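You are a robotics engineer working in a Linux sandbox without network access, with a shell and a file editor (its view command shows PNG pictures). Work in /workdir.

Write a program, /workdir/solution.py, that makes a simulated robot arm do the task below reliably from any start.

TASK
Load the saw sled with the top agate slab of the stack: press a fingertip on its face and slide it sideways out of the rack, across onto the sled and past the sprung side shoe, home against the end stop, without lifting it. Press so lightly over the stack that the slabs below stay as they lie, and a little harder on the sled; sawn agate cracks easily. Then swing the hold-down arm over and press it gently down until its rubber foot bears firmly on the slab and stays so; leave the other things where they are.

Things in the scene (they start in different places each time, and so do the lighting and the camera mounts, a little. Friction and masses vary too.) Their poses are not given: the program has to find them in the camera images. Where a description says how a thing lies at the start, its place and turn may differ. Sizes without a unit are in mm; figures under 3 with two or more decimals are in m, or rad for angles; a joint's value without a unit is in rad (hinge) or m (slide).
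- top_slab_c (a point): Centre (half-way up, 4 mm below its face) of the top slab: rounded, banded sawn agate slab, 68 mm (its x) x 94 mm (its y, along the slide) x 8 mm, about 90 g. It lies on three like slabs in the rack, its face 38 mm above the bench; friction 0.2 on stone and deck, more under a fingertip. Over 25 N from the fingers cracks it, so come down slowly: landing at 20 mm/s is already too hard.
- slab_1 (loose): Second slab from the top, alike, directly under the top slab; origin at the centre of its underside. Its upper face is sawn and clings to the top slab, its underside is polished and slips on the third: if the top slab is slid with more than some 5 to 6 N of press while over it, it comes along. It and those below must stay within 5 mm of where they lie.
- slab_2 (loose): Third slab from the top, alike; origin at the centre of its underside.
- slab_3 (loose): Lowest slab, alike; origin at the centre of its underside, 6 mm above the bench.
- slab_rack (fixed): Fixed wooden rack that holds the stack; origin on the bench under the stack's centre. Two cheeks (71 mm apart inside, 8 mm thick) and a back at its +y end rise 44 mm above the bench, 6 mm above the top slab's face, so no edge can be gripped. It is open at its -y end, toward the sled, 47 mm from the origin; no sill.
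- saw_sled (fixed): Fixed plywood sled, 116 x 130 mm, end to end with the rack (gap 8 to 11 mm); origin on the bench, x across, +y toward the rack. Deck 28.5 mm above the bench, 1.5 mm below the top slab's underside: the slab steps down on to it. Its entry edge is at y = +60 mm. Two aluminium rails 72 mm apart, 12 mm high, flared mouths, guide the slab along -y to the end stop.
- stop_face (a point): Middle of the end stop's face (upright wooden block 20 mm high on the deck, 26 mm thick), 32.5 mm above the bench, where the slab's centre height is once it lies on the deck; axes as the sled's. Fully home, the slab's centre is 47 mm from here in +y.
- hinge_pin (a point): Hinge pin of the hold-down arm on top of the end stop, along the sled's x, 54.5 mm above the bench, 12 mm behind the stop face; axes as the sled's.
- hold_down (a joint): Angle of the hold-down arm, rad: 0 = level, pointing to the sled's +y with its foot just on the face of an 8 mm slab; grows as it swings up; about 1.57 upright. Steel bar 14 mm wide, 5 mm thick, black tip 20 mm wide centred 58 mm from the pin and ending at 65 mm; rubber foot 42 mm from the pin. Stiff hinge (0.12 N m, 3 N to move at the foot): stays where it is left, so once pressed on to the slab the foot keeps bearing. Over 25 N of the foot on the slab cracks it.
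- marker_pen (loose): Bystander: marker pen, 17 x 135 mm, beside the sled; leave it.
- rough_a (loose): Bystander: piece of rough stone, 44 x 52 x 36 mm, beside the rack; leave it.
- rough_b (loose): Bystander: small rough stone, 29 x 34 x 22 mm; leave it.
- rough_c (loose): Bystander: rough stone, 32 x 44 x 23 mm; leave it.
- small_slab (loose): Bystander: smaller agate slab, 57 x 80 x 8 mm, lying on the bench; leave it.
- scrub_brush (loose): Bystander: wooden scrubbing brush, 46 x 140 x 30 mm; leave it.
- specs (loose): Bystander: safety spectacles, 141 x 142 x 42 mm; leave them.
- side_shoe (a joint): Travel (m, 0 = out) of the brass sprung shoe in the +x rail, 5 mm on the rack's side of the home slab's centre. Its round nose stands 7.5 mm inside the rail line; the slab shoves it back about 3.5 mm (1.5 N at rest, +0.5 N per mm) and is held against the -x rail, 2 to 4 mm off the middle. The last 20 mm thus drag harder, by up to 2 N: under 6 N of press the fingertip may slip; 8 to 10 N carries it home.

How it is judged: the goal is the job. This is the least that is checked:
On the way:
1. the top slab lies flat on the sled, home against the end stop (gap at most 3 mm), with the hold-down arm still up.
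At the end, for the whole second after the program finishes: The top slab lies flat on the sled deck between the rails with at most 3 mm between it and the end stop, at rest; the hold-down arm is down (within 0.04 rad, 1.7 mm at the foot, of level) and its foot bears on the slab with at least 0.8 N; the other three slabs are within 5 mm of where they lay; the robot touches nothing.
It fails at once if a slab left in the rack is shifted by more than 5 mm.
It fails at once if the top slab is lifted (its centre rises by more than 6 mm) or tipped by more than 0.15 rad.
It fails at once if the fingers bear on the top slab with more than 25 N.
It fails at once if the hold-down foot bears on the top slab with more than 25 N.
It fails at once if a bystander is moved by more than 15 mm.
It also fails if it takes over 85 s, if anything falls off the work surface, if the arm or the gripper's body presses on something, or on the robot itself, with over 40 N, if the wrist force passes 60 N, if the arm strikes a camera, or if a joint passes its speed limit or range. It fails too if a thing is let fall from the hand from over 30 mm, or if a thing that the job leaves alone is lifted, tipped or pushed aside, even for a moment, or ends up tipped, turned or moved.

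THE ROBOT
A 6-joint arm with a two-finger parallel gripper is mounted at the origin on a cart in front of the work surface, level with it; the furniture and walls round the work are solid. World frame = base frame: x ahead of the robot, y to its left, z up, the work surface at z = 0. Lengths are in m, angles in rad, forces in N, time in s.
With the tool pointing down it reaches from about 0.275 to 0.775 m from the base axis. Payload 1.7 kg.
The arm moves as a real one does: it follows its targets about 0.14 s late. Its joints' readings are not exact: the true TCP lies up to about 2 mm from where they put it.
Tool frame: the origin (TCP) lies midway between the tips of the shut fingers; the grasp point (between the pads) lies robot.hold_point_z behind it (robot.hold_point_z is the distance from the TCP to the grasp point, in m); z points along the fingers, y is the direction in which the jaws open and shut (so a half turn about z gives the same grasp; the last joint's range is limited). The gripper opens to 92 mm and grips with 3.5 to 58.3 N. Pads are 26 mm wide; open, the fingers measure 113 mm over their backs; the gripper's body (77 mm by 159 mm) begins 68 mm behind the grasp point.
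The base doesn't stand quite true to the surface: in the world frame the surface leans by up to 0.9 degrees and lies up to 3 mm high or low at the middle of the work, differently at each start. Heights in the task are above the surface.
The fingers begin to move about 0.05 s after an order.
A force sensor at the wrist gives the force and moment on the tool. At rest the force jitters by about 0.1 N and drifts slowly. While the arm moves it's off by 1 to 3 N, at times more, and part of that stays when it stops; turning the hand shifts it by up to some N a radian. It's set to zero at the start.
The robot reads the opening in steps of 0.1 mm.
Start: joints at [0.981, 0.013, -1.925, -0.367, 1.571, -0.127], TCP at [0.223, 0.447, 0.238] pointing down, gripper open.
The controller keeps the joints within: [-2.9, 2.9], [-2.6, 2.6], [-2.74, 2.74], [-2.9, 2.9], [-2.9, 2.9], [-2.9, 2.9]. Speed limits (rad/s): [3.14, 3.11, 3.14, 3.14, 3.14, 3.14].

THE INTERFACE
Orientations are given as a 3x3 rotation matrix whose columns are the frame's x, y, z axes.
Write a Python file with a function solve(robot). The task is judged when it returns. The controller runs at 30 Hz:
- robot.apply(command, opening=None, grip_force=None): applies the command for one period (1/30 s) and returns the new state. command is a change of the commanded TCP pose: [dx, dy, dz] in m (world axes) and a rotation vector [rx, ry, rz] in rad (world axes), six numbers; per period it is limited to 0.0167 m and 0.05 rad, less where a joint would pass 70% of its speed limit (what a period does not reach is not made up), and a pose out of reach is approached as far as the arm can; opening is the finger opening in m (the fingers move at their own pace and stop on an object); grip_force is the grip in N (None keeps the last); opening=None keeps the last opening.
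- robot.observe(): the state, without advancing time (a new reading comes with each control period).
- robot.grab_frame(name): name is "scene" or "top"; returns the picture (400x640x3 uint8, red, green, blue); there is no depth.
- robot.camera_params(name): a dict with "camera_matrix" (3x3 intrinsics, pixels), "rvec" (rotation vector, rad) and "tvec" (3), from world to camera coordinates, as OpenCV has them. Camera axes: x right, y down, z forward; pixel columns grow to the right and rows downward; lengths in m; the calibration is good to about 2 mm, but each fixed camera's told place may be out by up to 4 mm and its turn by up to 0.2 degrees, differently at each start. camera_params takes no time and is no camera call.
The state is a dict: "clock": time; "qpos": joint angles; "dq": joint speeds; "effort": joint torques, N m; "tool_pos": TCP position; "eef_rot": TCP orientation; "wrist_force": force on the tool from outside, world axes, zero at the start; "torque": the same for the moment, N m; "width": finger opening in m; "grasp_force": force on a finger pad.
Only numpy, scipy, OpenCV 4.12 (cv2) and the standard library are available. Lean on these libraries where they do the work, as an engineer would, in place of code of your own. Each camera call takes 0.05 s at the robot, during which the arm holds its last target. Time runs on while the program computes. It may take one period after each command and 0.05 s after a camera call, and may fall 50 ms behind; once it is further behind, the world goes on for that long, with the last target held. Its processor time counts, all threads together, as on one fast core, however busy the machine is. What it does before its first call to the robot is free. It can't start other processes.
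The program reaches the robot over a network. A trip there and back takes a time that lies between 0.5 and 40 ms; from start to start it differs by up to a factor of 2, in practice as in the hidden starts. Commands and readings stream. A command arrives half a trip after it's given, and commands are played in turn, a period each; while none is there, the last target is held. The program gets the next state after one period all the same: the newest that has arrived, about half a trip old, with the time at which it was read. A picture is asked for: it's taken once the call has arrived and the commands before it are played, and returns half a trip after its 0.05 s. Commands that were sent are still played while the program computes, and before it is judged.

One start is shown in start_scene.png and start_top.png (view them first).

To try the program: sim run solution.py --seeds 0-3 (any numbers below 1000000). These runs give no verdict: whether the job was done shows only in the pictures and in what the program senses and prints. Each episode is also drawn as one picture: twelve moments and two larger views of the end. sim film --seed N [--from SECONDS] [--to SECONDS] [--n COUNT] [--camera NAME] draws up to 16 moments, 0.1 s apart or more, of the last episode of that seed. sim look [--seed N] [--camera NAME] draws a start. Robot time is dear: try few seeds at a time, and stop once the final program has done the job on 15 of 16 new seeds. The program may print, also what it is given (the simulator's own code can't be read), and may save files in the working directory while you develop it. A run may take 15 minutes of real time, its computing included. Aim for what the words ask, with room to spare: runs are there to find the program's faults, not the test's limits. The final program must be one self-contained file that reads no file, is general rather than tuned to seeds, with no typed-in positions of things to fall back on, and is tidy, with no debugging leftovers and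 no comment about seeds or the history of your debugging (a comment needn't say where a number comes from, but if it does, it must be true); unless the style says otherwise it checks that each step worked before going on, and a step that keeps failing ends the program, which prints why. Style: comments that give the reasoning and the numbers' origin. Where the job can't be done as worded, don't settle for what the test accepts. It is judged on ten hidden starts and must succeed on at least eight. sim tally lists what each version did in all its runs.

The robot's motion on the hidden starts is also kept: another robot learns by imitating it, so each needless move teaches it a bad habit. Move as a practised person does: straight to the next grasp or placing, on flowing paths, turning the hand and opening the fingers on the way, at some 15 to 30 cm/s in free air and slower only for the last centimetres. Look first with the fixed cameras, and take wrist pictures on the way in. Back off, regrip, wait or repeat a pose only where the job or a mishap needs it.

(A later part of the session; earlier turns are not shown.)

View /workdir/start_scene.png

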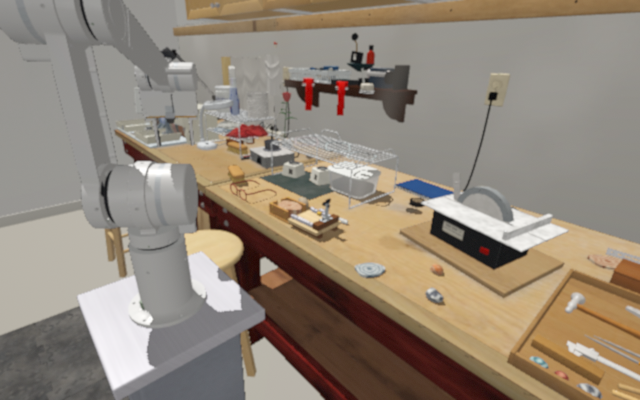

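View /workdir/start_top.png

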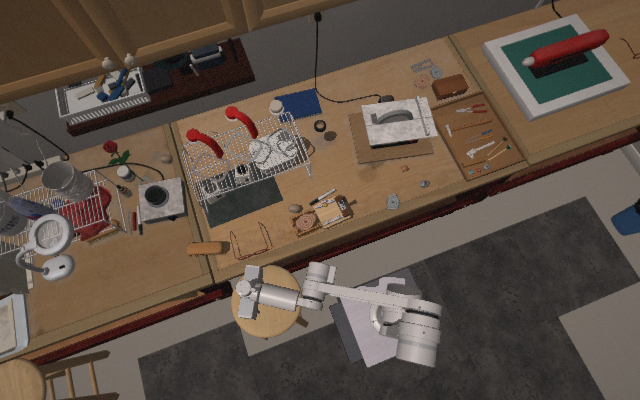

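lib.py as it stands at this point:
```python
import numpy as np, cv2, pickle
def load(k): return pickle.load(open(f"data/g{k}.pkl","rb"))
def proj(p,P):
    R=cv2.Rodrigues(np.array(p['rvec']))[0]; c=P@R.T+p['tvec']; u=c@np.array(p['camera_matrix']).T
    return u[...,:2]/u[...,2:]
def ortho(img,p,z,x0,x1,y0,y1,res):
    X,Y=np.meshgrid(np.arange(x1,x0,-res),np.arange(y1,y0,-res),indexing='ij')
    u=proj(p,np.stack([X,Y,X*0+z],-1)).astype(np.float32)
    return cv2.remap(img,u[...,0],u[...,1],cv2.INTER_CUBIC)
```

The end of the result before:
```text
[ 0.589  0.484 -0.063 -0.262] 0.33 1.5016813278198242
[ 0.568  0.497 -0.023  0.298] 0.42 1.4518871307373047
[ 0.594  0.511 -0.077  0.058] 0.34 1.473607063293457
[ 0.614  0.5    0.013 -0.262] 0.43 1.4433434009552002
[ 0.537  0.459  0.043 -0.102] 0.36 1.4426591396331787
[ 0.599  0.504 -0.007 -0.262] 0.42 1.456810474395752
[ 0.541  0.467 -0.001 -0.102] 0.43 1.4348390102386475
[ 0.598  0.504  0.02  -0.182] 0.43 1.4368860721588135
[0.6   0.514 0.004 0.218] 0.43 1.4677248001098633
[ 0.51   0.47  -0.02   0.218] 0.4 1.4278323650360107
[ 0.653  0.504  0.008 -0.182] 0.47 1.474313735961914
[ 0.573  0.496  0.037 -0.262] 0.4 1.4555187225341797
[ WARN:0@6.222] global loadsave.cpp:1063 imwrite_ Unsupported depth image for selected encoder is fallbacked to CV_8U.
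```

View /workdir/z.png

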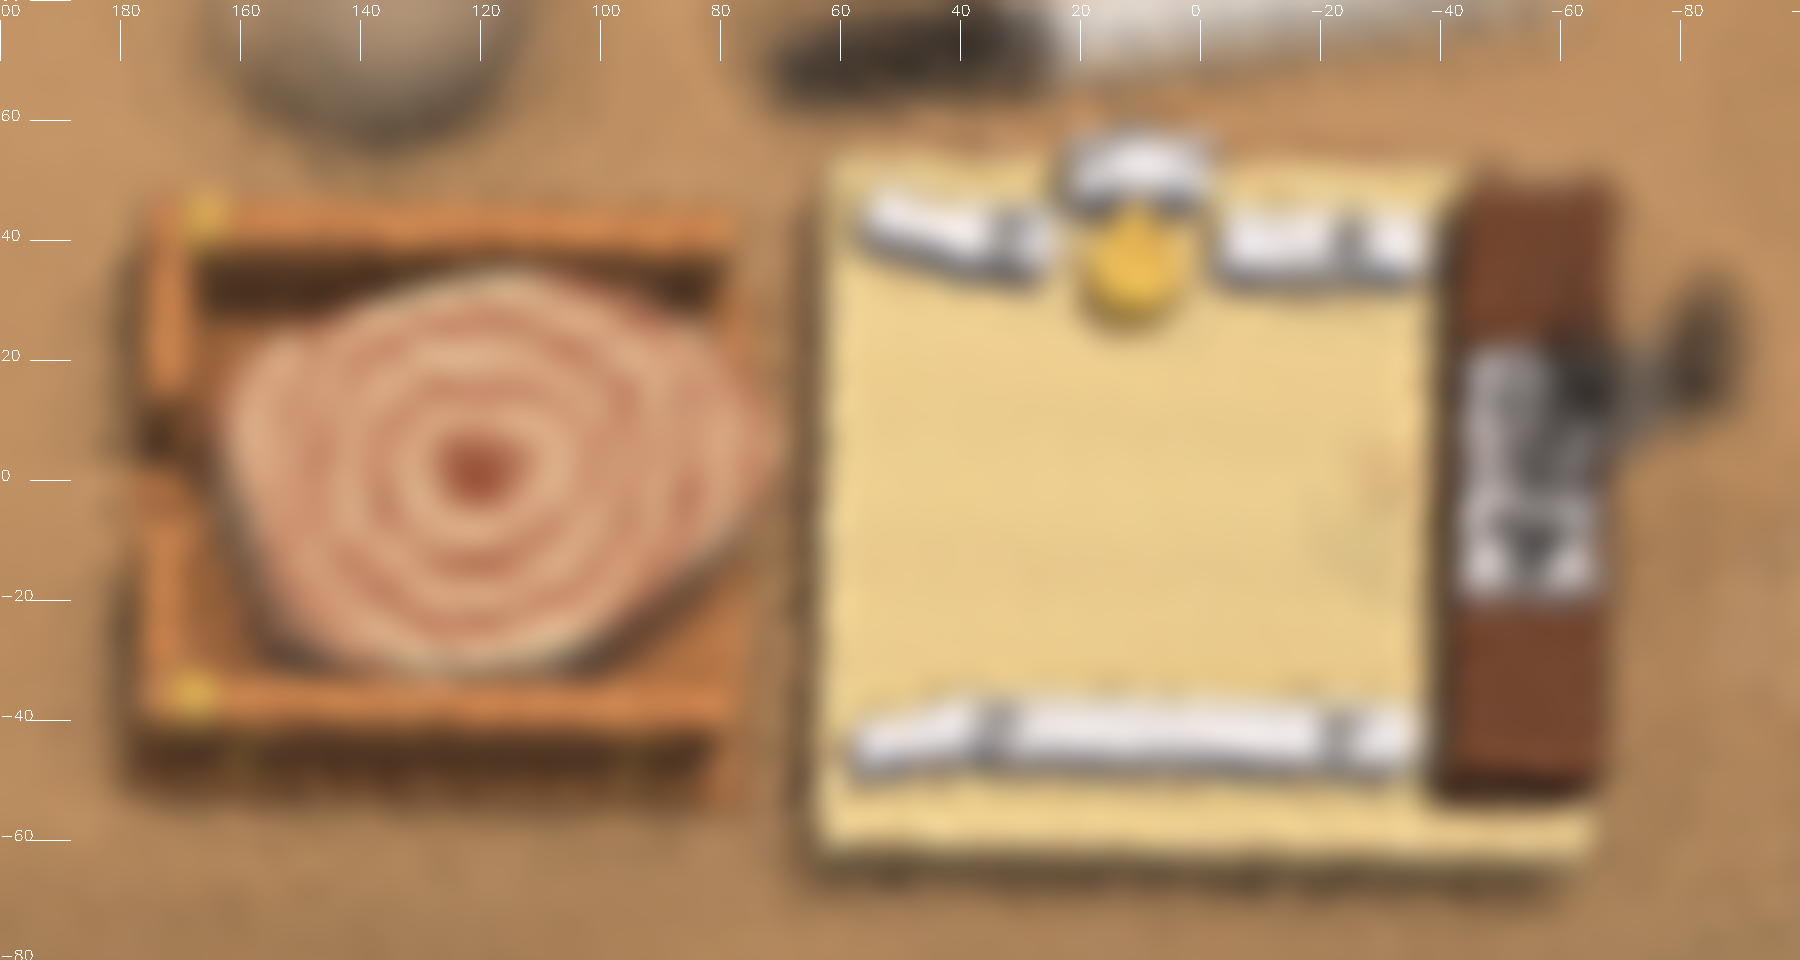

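```bash
cd /workdir; cat > model.py <<'E'
from lib import *
import time
from scipy.spatial import ConvexHull
G=dict(stop=-41,stopw=51,deckt=12,deckb=-70,railw=9,railend=56,flare=5,fl0=38,ck0=-40,ck1=56,bk=48,notch=10,shoey=11,shoex=37,pl=20,plh=3,hy=12,foot=14,tipt=4)
SLAB=np.array([(5,-47),(22,-33),(33,-5),(32,6),(20,40),(6,46),(-24,36),(-33,14),(-33,-6),(-24,-24),(-8,-42)],float)
def prism(poly,z0,z1):
    p=np.array(poly,float); n=len(p)
    a=np.c_[p,np.full(n,z0)]; b=np.c_[p,np.full(n,z1)]
    return [b,a[::-1]]+[np.array([a[i],a[(i+1)%n],b[(i+1)%n],b[i]]) for i in range(n)]
def rect(x0,x1,y0,y1): return [(x0,y0),(x1,y0),(x1,y1),(x0,y1)]
def box(x0,x1,y0,y1,z0,z1): return prism(rect(x0,x1,y0,y1),z0,z1)
def disc(x,y,r): a=np.arange(8)*np.pi/4; return np.c_[x+r*np.cos(a),y+r*np.sin(a)]
def mv(F,R,t): return [f@R.T+t for f in F]
def Rz(a): c,s=np.cos(a),np.sin(a); return np.array([[c,-s,0],[s,c,0],[0,0,1]])
def Rx(a): c,s=np.cos(a),np.sin(a); return np.array([[1,0,0],[0,c,-s],[0,s,c]])
def parts(p,g):
    L=[]; I=np.eye(3); ro=np.array([p['rx'],p['ry'],0]); Rr=Rz(p['ra'])
    def add(l,n,F): L.append((l,n,F))
    add(0,'floor',mv(box(-35.5,35.5,-47,g['bk'],0,6),Rr,ro))
    add(1,'cheek',mv(box(35.5,43.5,g['ck0'],g['ck1'],0,44),Rr,ro))
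    for s in(0,1): add(1,'cheek',mv(box(*((g['notch'],35.5) if s else (-35.5,-g['notch'])),g['bk'],g['ck1'],0,44),Rr,ro))
    so=ro+[p['sx'],p['sy'],0]
    add(2,'slab',mv(prism(SLAB,6,38),Rr,so))
    add(3,'cheek',mv(box(-43.5,-35.5,g['ck0'],g['ck1'],0,44),Rr,ro))
    add(4,'deck',box(-58,58,g['deckb'],60,28.5-g['deckt'],28.5))
    w=g['railw'];f=g['flare'];e=g['railend'];f0=g['fl0'];st=g['stop'];sy=g['shoey']
    add(5,'rail',box(36+w,58,sy-11,sy+11,28.5,42))
    add(5,'rail',prism([(36,f0),(36+w,f0),(36+w+f,e),(36+f,e)],28.5,40.5))
    add(5,'rail',box(36,36+w,sy+13,f0,28.5,40.5))
    add(5,'shoe',prism(disc(g['shoex'],sy,8.5),30,39))
    add(5,'rail',box(36,36+w,st,sy-13,28.5,40.5))
    add(5,'rail',prism([(-36-w,f0),(-36,f0),(-36-f,e),(-36-w-f,e)],28.5,40.5))
    add(5,'rail',box(-36-w,-36,st,f0,28.5,40.5))
    add(6,'stop',box(-g['stopw'],g['stopw'],st-26,st,28.5,48.5))
    add(7,'plate',box(-g['pl'],g['pl'],st-23,st-2,48.5,48.5+g['plh']))
    pin=np.array([0,st-12,54.5]);R=Rx(p['arm'])
    add(8,'foot',mv(box(-6,6,36,48,-18,-g['foot']+4),R,pin))
    add(9,'bar',mv(box(-7,7,0,51,-2.5,2.5),R,pin))
    add(10,'tip',mv(box(-10,10,51,65,-g['tipt'],g['tipt']),R,pin))
    return L
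S=5
class View:
    def __init__(s,img,cp,p,blur):
        s.K=np.array(cp['camera_matrix']);s.R=cv2.Rodrigues(np.array(cp['rvec']))[0];s.t=np.array(cp['tvec']);s.blur=blur;s.cp=cp
        P=np.vstack([f for _,_,F in parts(p,G) for f in F]); u=s.px(P,p)
        s.o=np.floor(u.min(0)).astype(int)-6; e=np.ceil(u.max(0)).astype(int)+7; s.size=tuple(e-s.o)
        s.img=cv2.GaussianBlur(img[s.o[1]:e[1],s.o[0]:e[0]].astype(np.float32),(0,0),.6)
    def px(s,P,p): return proj(s.cp,(P@Rz(p['yaw']).T+[p['x'],p['y'],p['z']])/1e3)
    def labels(s,p,g):
        cam=Rz(p['yaw']).T@(-s.R.T@s.t*1e3-[p['x'],p['y'],p['z']])
        lab=np.zeros((s.size[1]*S,s.size[0]*S),np.uint8)
        if not hasattr(s,'ids'): s.ids={}
        for l,n,F in sorted(parts(p,g),key=lambda q:(q[0],-np.linalg.norm(q[2][0].mean(0)-cam))):
            for i,f in enumerate(F):
                a=f[1]-f[0];b=f[2]-f[1];N=np.array([a[1]*b[2]-a[2]*b[1],a[2]*b[0]-a[0]*b[2],a[0]*b[1]-a[1]*b[0]])
                if N@(cam-f[0])<=0: continue
                key=(n,i if n not in('slab','shoe') else min(i,2))
                k=s.ids.setdefault(key,len(s.ids)+1)
                u=((s.px(f,p)-s.o+.5)*S-.5)*16
                cv2.fillConvexPoly(lab,np.round(u).astype(np.int32),k,8,4)
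        return lab
    def colours(s,p,g):
        lab=s.labels(p,g);n=len(s.ids)+1;w,h=s.size
        pix=(np.arange(h*S)//S)[:,None]*w+np.arange(w*S)//S
        A=np.bincount((pix*n+lab).ravel(),minlength=w*h*n).reshape(h,w,n).astype(np.float32)/S/S
        A=cv2.GaussianBlur(A,(0,0),s.blur)
        s.m=cv2.dilate((A[...,0]<.7).astype(np.uint8),np.ones((3,3)))>0
        A=A[s.m];b=s.img[s.m];W=np.ones(len(b));mu=b.mean(0)
        for _ in range(3):
            Aw=A*W[:,None];c=np.linalg.solve(Aw.T@A+.05*np.eye(n),Aw.T@(b-mu))+mu
            r=np.linalg.norm(A@c-b,axis=1);W=1/(1+(r/25)**2)
        s.W=np.sqrt(W)[:,None];s.lut=np.tile(mu,(256,1)).astype(np.float32);s.lut[:n]=c
        s.q=1-np.sum(W*r*r)/np.sum(W[:,None]*(b-mu)**2)
    def render(s,p,g): return cv2.GaussianBlur(cv2.resize(s.lut[s.labels(p,g)],s.size,interpolation=cv2.INTER_AREA),(0,0),s.blur)
    def res(s,p,g): return ((s.render(p,g)-s.img)[s.m]*s.W).ravel()
STEP=dict(x=1,y=1,yaw=.01,ry=1,rx=1,ra=.02,sx=1,sy=1,arm=.04)
def jac(v,p,g,keys,gk=()):
    J=[]
    for k in keys: h=STEP[k];J.append((v.res({**p,k:p[k]+h},g)-v.res({**p,k:p[k]-h},g))/2/h)
    for k in gk: J.append((v.res(p,{**g,k:g[k]+1})-v.res(p,{**g,k:g[k]-1}))/2)
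    return np.array(J).T
def fit(v,p,g,keys,n):
    for _ in range(n):
        v.colours(p,g);J=jac(v,p,g,keys);r=v.res(p,g)
        dx=-np.linalg.solve(J.T@J+np.diag([30/STEP[k]**2 for k in keys]),J.T@r)
        p={**p,**{k:p[k]+1.3*d for k,d in zip(keys,dx)}}
    return p
def one(a):
    k,ps,g=a;d=load(k);out=[];H=[]
    for n,b,p in zip(('top','scene'),(.7,1.),ps):
        v=View(d[n],d[n+'_p'],p,b)
        p=fit(v,p,g,['x','y','yaw'],3);keys=list(STEP);p=fit(v,p,g,keys,3)
        J=jac(v,p,g,keys,list(g));r=v.res(p,g);A=J[:,:len(keys)];B=J[:,len(keys):]
        B=B-A@np.linalg.lstsq(A,B,rcond=None)[0]
        out.append((p,B.T@B,B.T@r,v.q,np.hstack([cv2.resize(i,(480,400),interpolation=cv2.INTER_CUBIC) for i in(v.img,v.render(p,g))])))
    return out
if __name__=="__main__":
    from multiprocessing import Pool
    cv2.setNumThreads(0)
    C=np.load('c.npy');P=[[dict(x=c[0]*1e3,y=c[1]*1e3,z=0,yaw=c[2],rx=0,ry=117,ra=0,sx=0,sy=0,arm=1.8)]*2 for c in C];g=dict(G)
    with Pool(4) as pool:
      for it in range(7):
        O=pool.map(one,[(k,P[k],g) for k in range(12)]);P=[[o[0] for o in x] for x in O]
        H=sum(o[1] for x in O for o in x);b=sum(o[2] for x in O for o in x)
        if it: g={k:g[k]-1.3*d for k,d in zip(g,np.linalg.solve(H+500*np.eye(len(g)),b))}
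        print({k:round(float(v),1) for k,v in g.items()})
    print(list(P[0][0]))
    np.set_printoptions(precision=3,suppress=True,linewidth=200)
    for x in O:
        for o in x: print(np.array(list(o[0].values())),round(o[3],3))
        print()
    pickle.dump((P,g),open('fit.pkl','wb'))
    cv2.imwrite('z.png',np.vstack([np.hstack([o[4] for o in O[k]]) for k in(0,1,4,9)])[...,::-1].clip(0,255).astype(np.uint8))
E
time OMP_NUM_THREADS=1 OPENBLAS_NUM_THREADS=1 python3 model.py
```

View /workdir/z.png

```text
{'stop': -41.0, 'stopw': 51.0, 'deckt': 12.0, 'deckb': -70.0, 'railw': 9.0, 'railend': 56.0, 'flare': 5.0, 'fl0': 38.0, 'ck0': -40.0, 'ck1': 56.0, 'bk': 48.0, 'notch': 10.0, 'shoey': 11.0, 'shoex': 37.0, 'pl': 20.0, 'plh': 3.0, 'hy': 12.0, 'foot': 14.0, 'tipt': 4.0}
{'stop': -41.8, 'stopw': 49.2, 'deckt': 14.4, 'deckb': -72.2, 'railw': 9.2, 'railend': 54.6, 'flare': 4.0, 'fl0': 36.7, 'ck0': -39.8, 'ck1': 56.6, 'bk': 49.1, 'notch': 11.7, 'shoey': 9.9, 'shoex': 36.9, 'pl': 20.1, 'plh': 3.2, 'hy': 12.0, 'foot': 14.3, 'tipt': 4.1}
{'stop': -42.3, 'stopw': 48.4, 'deckt': 17.8, 'deckb': -73.7, 'railw': 9.4, 'railend': 54.2, 'flare': 3.7, 'fl0': 36.5, 'ck0': -39.4, 'ck1': 57.1, 'bk': 49.7, 'notch': 12.2, 'shoey': 9.2, 'shoex': 36.8, 'pl': 20.2, 'plh': 3.4, 'hy': 12.0, 'foot': 14.4, 'tipt': 4.2}
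{'stop': -42.7, 'stopw': 48.0, 'deckt': 21.2, 'deckb': -74.6, 'railw': 9.3, 'railend': 53.9, 'flare': 3.7, 'fl0': 36.9, 'ck0': -39.1, 'ck1': 57.5, 'bk': 50.1, 'notch': 12.4, 'shoey': 8.8, 'shoex': 36.8, 'pl': 20.4, 'plh': 3.8, 'hy': 12.0, 'foot': 14.5, 'tipt': 4.2}
{'stop': -42.9, 'stopw': 47.8, 'deckt': 23.0, 'deckb': -75.1, 'railw': 9.3, 'railend': 54.0, 'flare': 3.7, 'fl0': 36.3, 'ck0': -39.3, 'ck1': 57.6, 'bk': 50.3, 'notch': 12.5, 'shoey': 8.7, 'shoex': 36.8, 'pl': 20.6, 'plh': 4.2, 'hy': 12.0, 'foot': 14.5, 'tipt': 4.2}
{'stop': -42.8, 'stopw': 47.8, 'deckt': 24.2, 'deckb': -75.0, 'railw': 9.3, 'railend': 54.1, 'flare': 3.6, 'fl0': 35.5, 'ck0': -39.7, 'ck1': 57.4, 'bk': 50.1, 'notch': 12.6, 'shoey': 8.9, 'shoex': 36.9, 'pl': 20.6, 'plh': 4.5, 'hy': 12.0, 'foot': 14.3, 'tipt': 4.1}
{'stop': -42.6, 'stopw': 47.8, 'deckt': 24.9, 'deckb': -74.9, 'railw': 9.3, 'railend': 54.1, 'flare': 3.6, 'fl0': 35.7, 'ck0': -39.8, 'ck1': 57.5, 'bk': 50.2, 'notch': 12.4, 'shoey': 8.9, 'shoex': 37.0, 'pl': 20.4, 'plh': 4.7, 'hy': 12.0, 'foot': 14.4, 'tipt': 4.1}
['x', 'y', 'z', 'yaw', 'rx', 'ry', 'ra', 'sx', 'sy', 'arm']
[480.438 -61.291   0.     -0.287   1.25  115.263  -0.007   0.585  -1.233   1.811] 0.96
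[480.099 -61.032   0.     -0.303   2.398 123.399   0.01    2.377   0.208   1.758] 0.96

[493.483 -19.223   0.      0.263  -1.316 117.631   0.007   3.521  -4.419   1.689] 0.96
[494.885 -26.758   0.      0.276   4.908 116.118  -0.001   8.334   1.618   1.66 ] 0.953

[509.181 -73.356   0.      0.041   0.344 117.158   0.014  -0.135   1.484   1.721] 0.964
[499.973 -75.187   0.      0.046   3.794 114.284   0.017   4.852   4.837   1.844] 0.958

[500.709  15.57    0.     -0.265  -1.395 113.452   0.021   0.672   3.583   1.834] 0.949
[490.901  13.62    0.     -0.268   1.614 120.27    0.02    2.389   4.195   1.799] 0.957

[458.489  46.167   0.     -0.149  -0.354 117.825   0.03    1.167  -3.242   1.761] 0.962
[457.293  43.165   0.     -0.145   2.875 117.76    0.023   4.486   2.78    1.739] 0.958

[504.109  -7.449   0.     -0.268  -1.426 116.959   0.015   2.074   1.114   1.81 ] 0.966
[510.667  -1.345   0.     -0.258   0.396 115.667   0.016   4.408   7.191   1.788] 0.965

[464.772   2.022   0.     -0.083  -1.389 117.55    0.021   1.998  -3.027   1.77 ] 0.948
[466.871  11.979   0.     -0.088  -0.921 115.657   0.022   6.241   3.31    1.88 ] 0.953

[501.481  23.145   0.     -0.157   2.027 116.347  -0.004   1.718  -3.145   1.723] 0.964
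[492.705  18.508   0.     -0.158   5.978 117.39   -0.009   4.54    2.757   1.757] 0.954

[511.983   5.877   0.      0.165  -1.455 118.029   0.006   1.461  -2.505   1.802] 0.966
[514.393   7.24    0.      0.167   1.994 117.644   0.027   6.121   0.353   1.755] 0.965

[464.165 -17.03    0.      0.176   0.799 116.763   0.      2.711  -0.689   1.746] 0.969
[459.715 -10.75    0.      0.166  -2.269 110.059   0.035   9.688   7.802   1.919] 0.957

[503.411   8.362   0.     -0.208   1.21  119.19    0.01    0.3    -0.731   1.88 ] 0.956
[508.907  13.186   0.     -0.184   6.197 118.8    -0.027   4.916   6.455   1.864] 0.936

[495.816  38.849   0.     -0.288   1.386 117.928  -0.      1.628  -4.086   1.865] 0.932
[491.743  31.923   0.     -0.284   2.622 112.328  -0.006   4.01    4.782   1.995] 0.941


real	0m59.133s
user	3m45.969s
sys	0m3.455s
```

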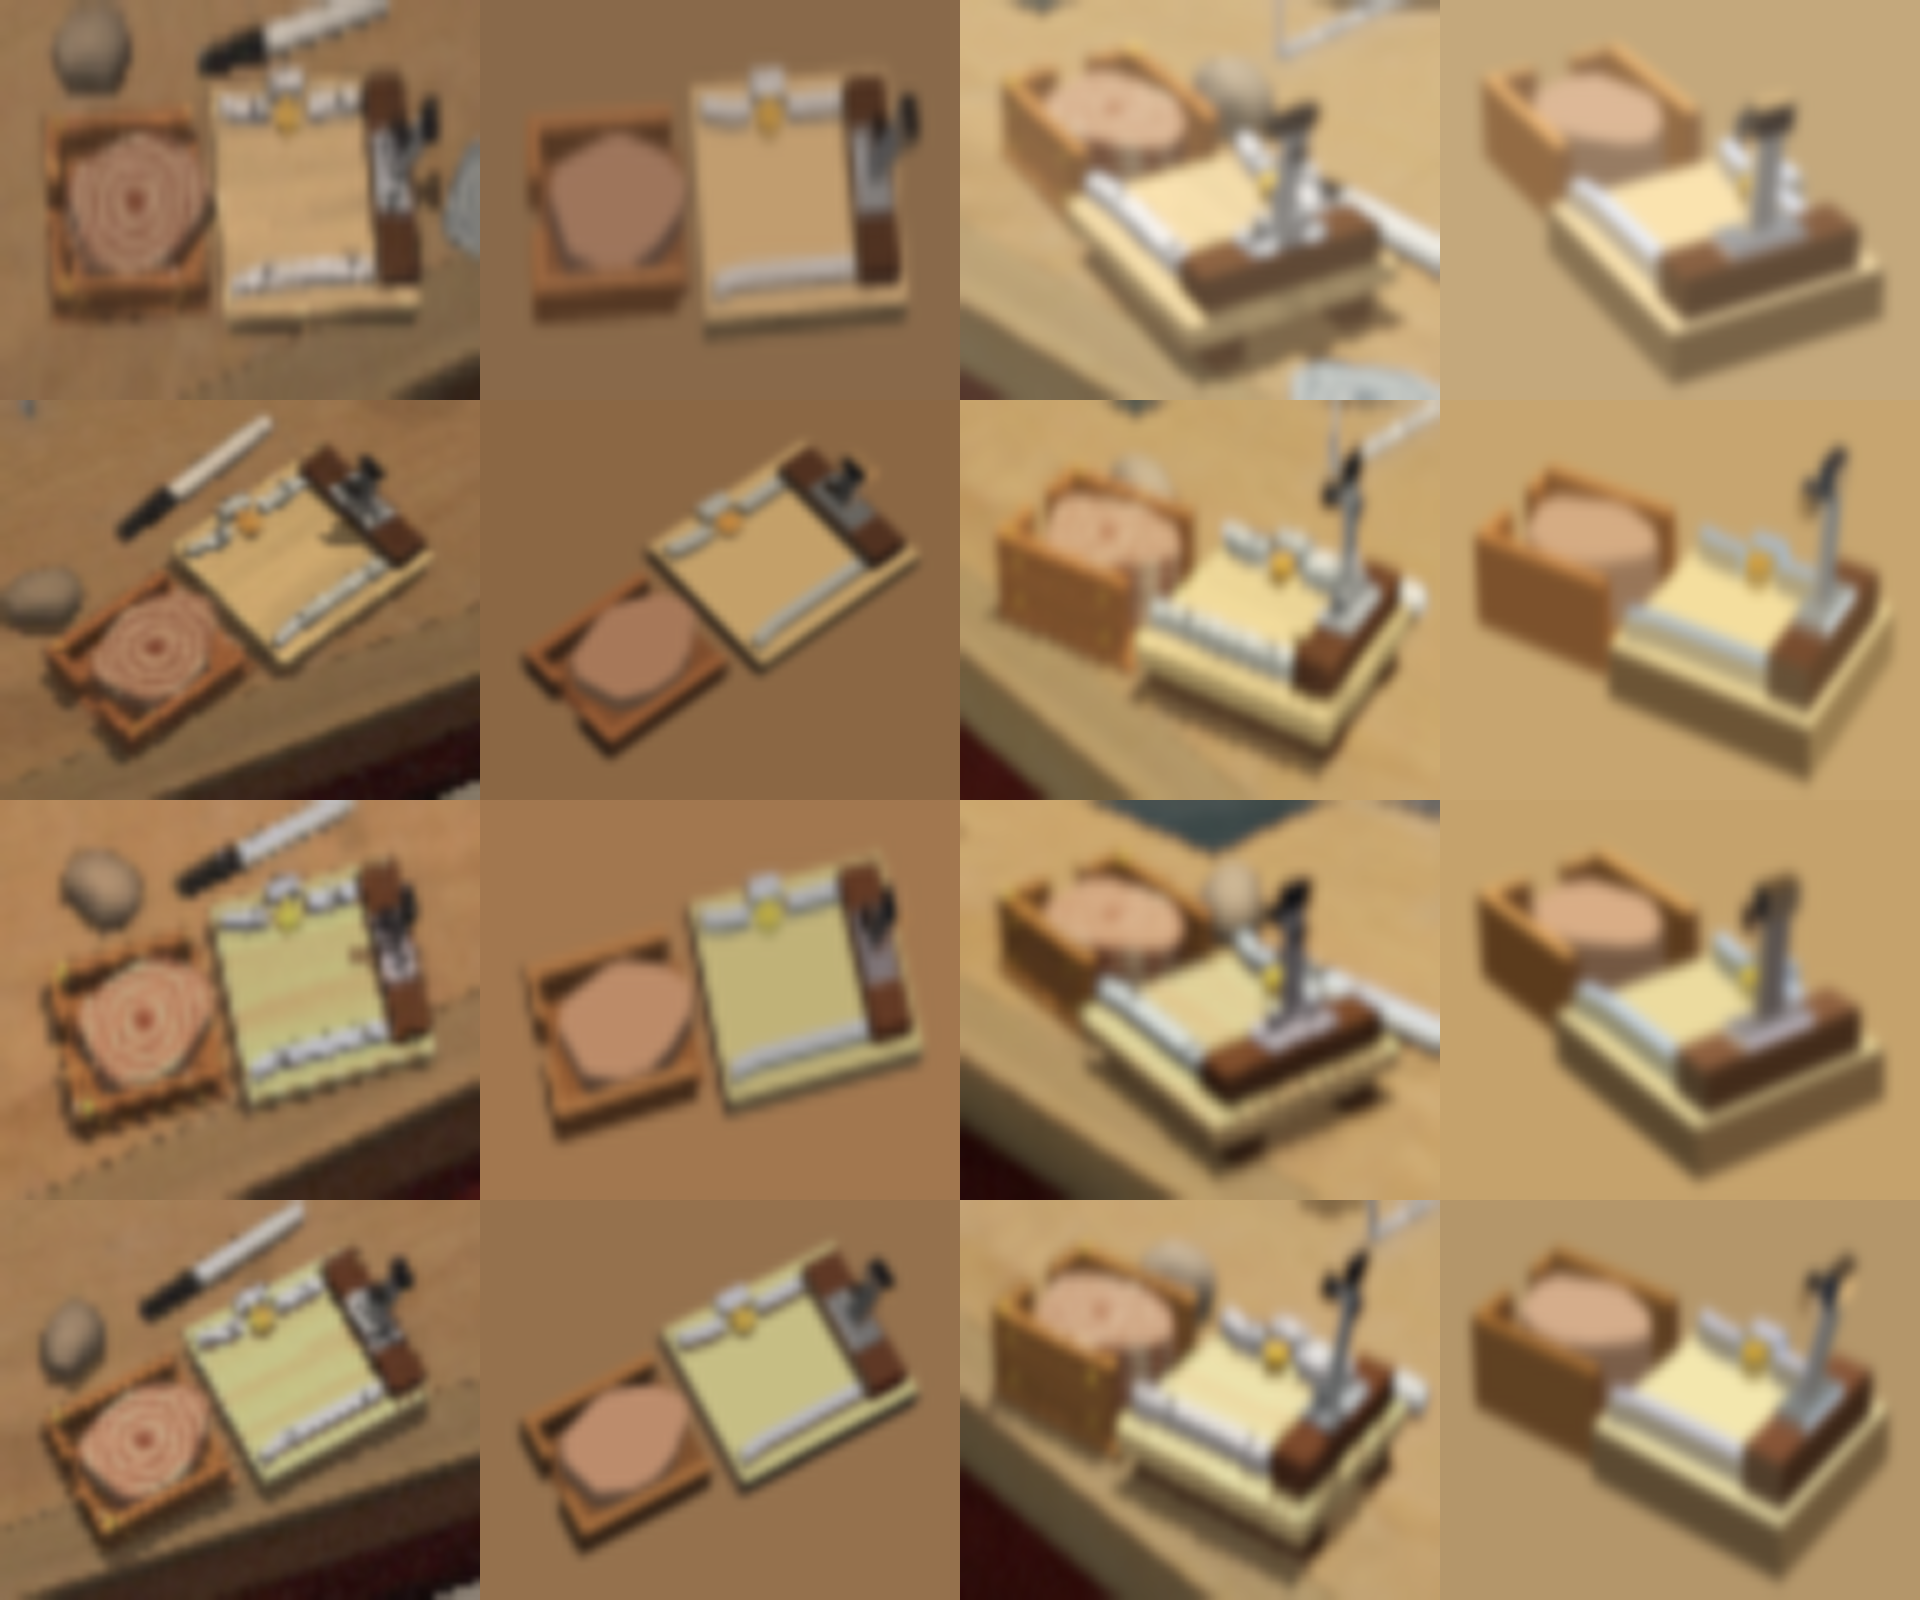

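```bash
cd /workdir; cat > vision.py <<'E'
import cv2
import numpy as np
from scipy.spatial.transform import Rotation

MM = 1e-3

# ---------------------------------------------------------------------------------------------
# The fixture, in mm in the sled's frame (x across, +y toward the rack, z above the bench).
# Sizes are the task's, except those marked "seen", which were measured in camera pictures.
# ---------------------------------------------------------------------------------------------
DECK_Z = 28.5
ENTRY_Y = 60.0
STOP_Y = -42.0                    # seen
RACK_Y = ENTRY_Y + 9.5 + 47.0     # entry edge + mean gap + rack's open end to its origin
STACK_Z = 38.0                    # the top slab's face in the rack
SLAB_HALF = 47.0
HOME_Y = STOP_Y + SLAB_HALF
PIN_Y, PIN_Z = STOP_Y - 12.0, 54.5
SLAB_OUTLINE = [(5, -47), (22, -33), (33, -5), (32, 6), (20, 40), (6, 46),      # seen
                (-24, 36), (-33, 14), (-33, -6), (-24, -24), (-8, -42)]


def rot(axis, angle):
    return cv2.Rodrigues(np.eye(3)["xyz".index(axis)] * angle)[0]


def prism(outline, z0, z1):
    """Faces (top, bottom, sides) of a convex counter-clockwise outline, wound to face outward."""
    low = np.c_[outline, np.full(len(outline), z0)].astype(float)
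    high = low + [0, 0, z1 - z0]
    return [high, low[::-1]] + [np.array([low[i - 1], low[i], high[i], high[i - 1]])
                                for i in range(len(low))]


def box(x0, x1, y0, y1, z0, z1):
    return prism([(x0, y0), (x1, y0), (x1, y1), (x0, y1)], z0, z1)


def disc(x, y, radius, z0, z1):
    a = np.arange(8) * np.pi / 4
    return prism(np.c_[x + radius * np.cos(a), y + radius * np.sin(a)], z0, z1)


# (body, material, faces), listed back to front for cameras that look from the sled's -x side.
# The small parts' sizes are seen.
RACK_PARTS = [
    ("rack", "floor", box(-35.5, 35.5, -47, 50, 0, 6)),
    ("rack", "cheek", box(35.5, 43.5, -40, 57, 0, 44)),
    ("rack", "cheek", box(12, 35.5, 50, 57, 0, 44)),
    ("rack", "cheek", box(-35.5, -12, 50, 57, 0, 44)),
    ("rack", "stack", prism(SLAB_OUTLINE, 6, 30)),
]
SLAB_PARTS = [
    ("slab", "slab", prism(SLAB_OUTLINE, -8, 0)),
    ("slab", "eye", disc(0, 3, 7, -0.1, 0)),
]
NEAR_CHEEK = [("rack", "cheek", box(-43.5, -35.5, -40, 57, 0, 44))]
SLED_FAR = [
    ("sled", "shade", box(-52, 52, -66, 56, 0, 16.5)),
    ("sled", "deck", box(-58, 58, -70, ENTRY_Y, 16.5, DECK_Z)),
    ("sled", "rail", box(45, 58, -1, 21, DECK_Z, 42)),
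    ("sled", "rail", prism([(36, 36), (45, 36), (49, 55), (40, 55)], DECK_Z, 40.5)),
    ("sled", "rail", box(36, 45, 23, 36, DECK_Z, 40.5)),
    ("sled", "shoe", disc(37, 10, 8.5, 30, 39)),
    ("sled", "rail", box(36, 45, STOP_Y, -3, DECK_Z, 40.5)),
]
SLED_NEAR = [
    ("sled", "rail", prism([(-45, 36), (-36, 36), (-40, 55), (-49, 55)], DECK_Z, 40.5)),
    ("sled", "rail", box(-45, -36, STOP_Y, 36, DECK_Z, 40.5)),
    ("sled", "stop", box(-49, 49, STOP_Y - 26, STOP_Y, DECK_Z, 48.5)),
    ("sled", "hinge", box(-20, 20, STOP_Y - 23, STOP_Y - 2, 48.5, 52)),
    ("arm", "foot", box(-6, 6, 36, 48, -18, -10)),
    ("arm", "bar", box(-7, 7, 0, 51, -2.5, 2.5)),
    ("arm", "tip", box(-10, 10, 51, 65, -4, 4)),
]
SLAB_IN_RACK = RACK_PARTS + SLAB_PARTS + NEAR_CHEEK + SLED_FAR + SLED_NEAR
SLAB_ON_SLED = RACK_PARTS + NEAR_CHEEK + SLED_FAR + SLAB_PARTS + SLED_NEAR

# Finite-difference step of each model parameter (mm or rad): about a third of a pixel.
STEP = dict(x=1, y=1, yaw=0.012, rack_x=1, rack_y=1, slab_x=1, slab_y=1, slab_yaw=0.04, arm=0.04)


class Camera:
    """One picture with its calibration; lengths in mm."""

    def __init__(self, image, params):
        self.image = image
        self.K = np.array(params["camera_matrix"], float)
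        self.R = cv2.Rodrigues(np.array(params["rvec"], float))[0]
        self.place = -self.R.T @ np.ravel(params["tvec"]) / MM

    def project(self, points):
        u = (points - self.place) @ (self.K @ self.R).T
        return u[..., :2] / u[..., 2:]


def search_fixture(top):
    """Rough sled pose and match score, from a plan view of all the arm can reach."""
    cell = 7.0
    X, Y = np.meshgrid(np.arange(150, 900, cell), np.arange(-700, 700, cell), indexing="ij")
    u = top.project(np.dstack([X, Y, np.full_like(X, 35.0)])).astype(np.float32)
    plan = cv2.remap(cv2.GaussianBlur(top.image, (0, 0), 0.7), u[..., 0], u[..., 1],
                     cv2.INTER_LINEAR, borderMode=cv2.BORDER_REPLICATE).astype(np.float32) + 8
    # Log brightness and log warmth (red over blue): a change of light only adds a constant.
    plan = np.dstack([np.log(plan.mean(2)), 1.5 * np.log(plan[..., 0] / plan[..., 2])])

    half, middle_y = 19, 50.0
    gx, gy = np.meshgrid(*[np.arange(-half, half + 1) * cell] * 2, indexing="ij")
    best = (-1.0,)
    for yaw in np.arange(-np.pi / 2, np.pi / 2, 0.1):
        c, s = np.cos(yaw), np.sin(yaw)
        x, y = c * gx + s * gy, c * gy - s * gx + middle_y
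        pattern = np.zeros(x.shape + (2,), np.float32)       # relative to the bench's wood
        for x0, x1, y0, y1, look in [(0, 58, -70, 60, (0.4, -0.1)),       # pale deck
                                     (36, 46, -42, 56, (0.45, -1.0)),     # bright grey rails
                                     (0, 50, -68, -42, (-0.6, 0.2)),      # dark stop
                                     (0, 20, -64, -44, (-0.1, -1.0)),     # steel hinge
                                     (0, 44, 70, 174, (-0.3, 0.4))]:      # rack
            pattern[(abs(x) >= x0) & (abs(x) < x1) & (y > y0) & (y < y1)] = look
        pattern[np.hypot(x / 34, (y - RACK_Y) / SLAB_HALF) < 1] = (0.15, -0.15)
        match = cv2.matchTemplate(plan, cv2.GaussianBlur(pattern, (0, 0), 0.6), cv2.TM_CCOEFF_NORMED)
        _, score, _, (j, i) = cv2.minMaxLoc(match)
        best = max(best, (score, X[i + half, 0] + middle_y * s, Y[0, j + half] - middle_y * c, yaw))
    return best


class ModelView:
    """Fits the fixture's model to one picture by drawing it and comparing the pixels.

    A pixel spans 3 to 4 mm, so the model is drawn finer and averaged down. Each face's colour is
    fitted to the picture, which makes the fit independent of the lighting.
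    """
    FINE = 5

    def __init__(self, camera, parts, pose, softness):
        self.camera, self.pose, self.softness = camera, dict(pose), softness
        faces = [(body, (material, i if len(solid) == 6 else min(i, 2)), face)
                 for body, material, solid in parts for i, face in enumerate(solid)]
        keys = sorted({key for _, key, _ in faces})
        self.n_colours = len(keys) + 1                       # colour 0 is the bench
        self.colour_of = [keys.index(key) + 1 for _, key, _ in faces]
        self.body_of = np.array([body for body, _, face in faces for _ in face])
        self.vertices = np.vstack([face for _, _, face in faces])
        self.first = np.cumsum([0] + [len(face) for _, _, face in faces])
        u = camera.project(self.place(self.pose))
        self.corner = np.maximum(u.min(0).astype(int) - 6, 0)
        (x0, y0), (x1, y1) = self.corner, u.max(0).astype(int) + 8
        self.patch = cv2.GaussianBlur(camera.image[y0:y1, x0:x1].astype(np.float32), (0, 0), 0.6)

    def place(self, p):
        v = self.vertices.copy()
        for body, turn, shift in [
                ("rack", np.eye(3), (p["rack_x"], p["rack_y"], 0)),
                ("slab", rot("z", p["slab_yaw"]), (p["slab_x"], p["slab_y"], p["slab_z"])),
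                ("arm", rot("x", p["arm"]), (0, PIN_Y, PIN_Z))]:
            mine = self.body_of == body
            v[mine] = v[mine] @ turn.T + shift
        return v @ rot("z", p["yaw"]).T + [p["x"], p["y"], 0]

    def draw(self, pose):
        """Finely drawn map of the colour index of the visible faces."""
        v = self.place(pose)
        a, b, c = (v[self.first[:-1] + k] for k in range(3))
        facing = np.sum(np.cross(b - a, c - b) * (self.camera.place - a), axis=1) > 0
        u = (self.camera.project(v) - self.corner + 0.5) * self.FINE - 0.5
        u = np.round(u * 16).astype(np.int32)
        canvas = np.zeros(np.multiply(self.patch.shape[:2], self.FINE), np.uint8)
        for k in np.flatnonzero(facing):
            cv2.fillConvexPoly(canvas, u[self.first[k]:self.first[k + 1]], self.colour_of[k], shift=4)
        return canvas

    def fit_colours(self):
        """Least-squares face colours; shadows and bystanders lose their weight."""
        h, w, _ = self.patch.shape
        n, fine = self.n_colours, self.FINE
        pixel = (np.arange(h * fine) // fine)[:, None] * w + np.arange(w * fine) // fine
        cover = np.bincount((pixel * n + self.draw(self.pose)).ravel(), minlength=h * w * n)
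        cover = cv2.GaussianBlur(cover.reshape(h, w, n).astype(np.float32) / fine**2, (0, 0), self.softness)
        self.used = cv2.dilate(np.uint8(cover[..., 0] < 0.7), np.ones((3, 3))) > 0
        cover, seen = cover[self.used], self.patch[self.used]
        mean, weight = seen.mean(0), np.ones((len(seen), 1), np.float32)
        for _ in range(3):
            colours = mean + np.linalg.solve((cover * weight).T @ cover + 0.05 * np.eye(n),
                                             (cover * weight).T @ (seen - mean))
            error = np.sum((cover @ colours - seen)**2, axis=1, keepdims=True)
            weight = 1 / (1 + error / 25**2)
        self.weight = np.sqrt(weight)
        self.palette = np.zeros((256, 1, 3), np.uint8)
        self.palette[:n, 0] = np.clip(colours + 0.5, 0, 255)
        self.explained = 1 - np.sum(weight * error) / np.sum(weight * (seen - mean)**2)

    def residual(self, pose):
        image = cv2.applyColorMap(self.draw(pose), self.palette)
        image = cv2.resize(image, self.patch.shape[1::-1], interpolation=cv2.INTER_AREA)
        image = cv2.GaussianBlur(image.astype(np.float32), (0, 0), self.softness)
        return ((image - self.patch)[self.used] * self.weight).ravel()

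    def refine(self, names, rounds):
        """Gauss-Newton on the named parameters, alternating with the colours."""
        for _ in range(rounds):
            self.fit_colours()
            p = self.pose
            J = np.array([self.residual({**p, k: p[k] + STEP[k]}) - self.residual({**p, k: p[k] - STEP[k]})
                          for k in names]) / 2
            change = np.linalg.solve(J @ J.T + 30 * np.eye(len(names)), -J @ self.residual(p))
            for k, d in zip(names, change):
                p[k] += 1.3 * d * STEP[k]        # overstep: the colours soak up part of each error
E
cat > tv.py <<'E'
from vision import *
from lib import load
import time,sys,os
cv2.setNumThreads(0)
np.set_printoptions(precision=3,suppress=True,linewidth=200)
ims=[]
for k in range(12):
    d=load(k);t=time.process_time()
    top=Camera(d['top'],d['top_p']);sc=Camera(d['scene'],d['scene_p'])
    s,x,y,yaw=search_fixture(top);t1=time.process_time()
    p=dict(x=x,y=y,yaw=yaw,rack_x=0,rack_y=RACK_Y,slab_x=0,slab_y=RACK_Y,slab_z=38,slab_yaw=0,arm=1.8)
    a=ModelView(top,SLAB_IN_RACK,p,.7);a.refine(['x','y','yaw'],5);a.refine(list(STEP),4)
    b=ModelView(sc,SLAB_IN_RACK,a.pose,1.);b.refine(['x','y'],5);b.refine(['x','y','yaw','arm','rack_y','slab_y'],3)
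    print(k,round(s,2),round(t1-t,2),round(time.process_time()-t1,2))
    for v in(a,b):print(np.array(list(v.pose.values())),round(v.explained,3))
    p=a.pose
    X,Y=np.meshgrid(np.arange(60,-60,-.3),np.arange(190,40,-.3),indexing='ij')
    u=top.project(np.dstack([X,Y,X*0+38])@rot('z',p['yaw']).T+[p['x'],p['y'],0]).astype(np.float32)
    ims.append(cv2.remap(d['top'],u[...,0],u[...,1],cv2.INTER_CUBIC))
cv2.imwrite('z.png',np.vstack([np.hstack(ims[i:i+4]) for i in range(0,12,4)])[...,::-1])
E
OMP_NUM_THREADS=1 OPENBLAS_NUM_THREADS=1 python3 tv.py
```

View /workdir/z.png

```text
0 0.64 0.37 0.34
[479.869 -61.64   -0.288   1.756 115.587   2.701 114.211  38.      0.07    1.811] 0.963
[481.599 -59.702  -0.295   1.756 120.777   2.701 119.381  38.      0.07    1.781] 0.966
1 0.6 0.37 0.34
[493.246 -19.642   0.262  -0.395 117.938   2.518 113.62   38.      0.087   1.776] 0.959
[499.608 -25.176   0.268  -0.395 116.64    2.518 115.441  38.      0.087   1.725] 0.965
2 0.66 0.37 0.34
[508.665 -73.242   0.044   1.071 117.387   1.867 117.557  38.      0.047   1.796] 0.964
[503.187 -76.089   0.046   1.071 116.002   1.867 120.165  38.      0.047   1.82 ] 0.964
3 0.68 0.36 0.29
[500.026  14.824  -0.263  -0.819 114.633   0.436 117.536  38.      0.096   1.831] 0.957
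[493.127  14.34   -0.267  -0.819 118.122   0.436 122.614  38.      0.096   1.814] 0.964
4 0.52 0.37 0.31
[457.805  45.622  -0.14    1.227 118.304   2.462 114.921  38.      0.051   1.775] 0.963
[458.66   44.051  -0.148   1.227 117.277   2.462 117.567  38.      0.051   1.762] 0.958
5 0.66 0.37 0.32
[503.511  -7.594  -0.263  -0.426 117.602   1.991 118.757  38.      0.073   1.81 ] 0.969
[511.225  -1.369  -0.259  -0.426 115.386   1.991 121.679  38.      0.073   1.804] 0.966
6 0.55 0.38 0.33
[464.57    2.003  -0.082  -1.496 117.192   0.919 114.861  38.      0.11    1.785] 0.948
[467.708  11.205  -0.079  -1.496 115.199   0.919 116.686  38.      0.11    1.801] 0.953
7 0.68 0.37 0.32
[500.783  23.084  -0.158   2.689 115.998   4.609 113.13   38.      0.039   1.783] 0.964
[495.775  19.736  -0.164   2.689 115.016   4.609 117.311  38.      0.039   1.776] 0.959
8 0.67 0.38 0.33
[511.254   5.97    0.167  -0.221 117.798   1.519 114.849  38.      0.102   1.807] 0.97
[517.23    7.433   0.171  -0.221 118.82    1.519 117.365  38.      0.102   1.777] 0.971
9 0.51 0.37 0.34
[464.356 -16.938   0.173   0.648 116.542   3.05  116.036  38.      0.067   1.76 ] 0.969
[462.267 -11.094   0.185   0.648 114.673   3.05  117.239  38.      0.067   1.753] 0.966
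10 0.74 0.37 0.32
[502.939   8.301  -0.206   1.966 120.034   2.537 117.725  38.      0.01    1.876] 0.959
[511.312  14.329  -0.208   1.966 118.049   2.537 122.003  38.      0.01    1.892] 0.955
11 0.62 0.38 0.36
[495.663  38.053  -0.286   1.613 117.38    3.698 114.309  38.      0.087   1.785] 0.942
[493.476  32.857  -0.288   1.613 114.33    3.698 116.301  38.      0.087   1.801] 0.946
```

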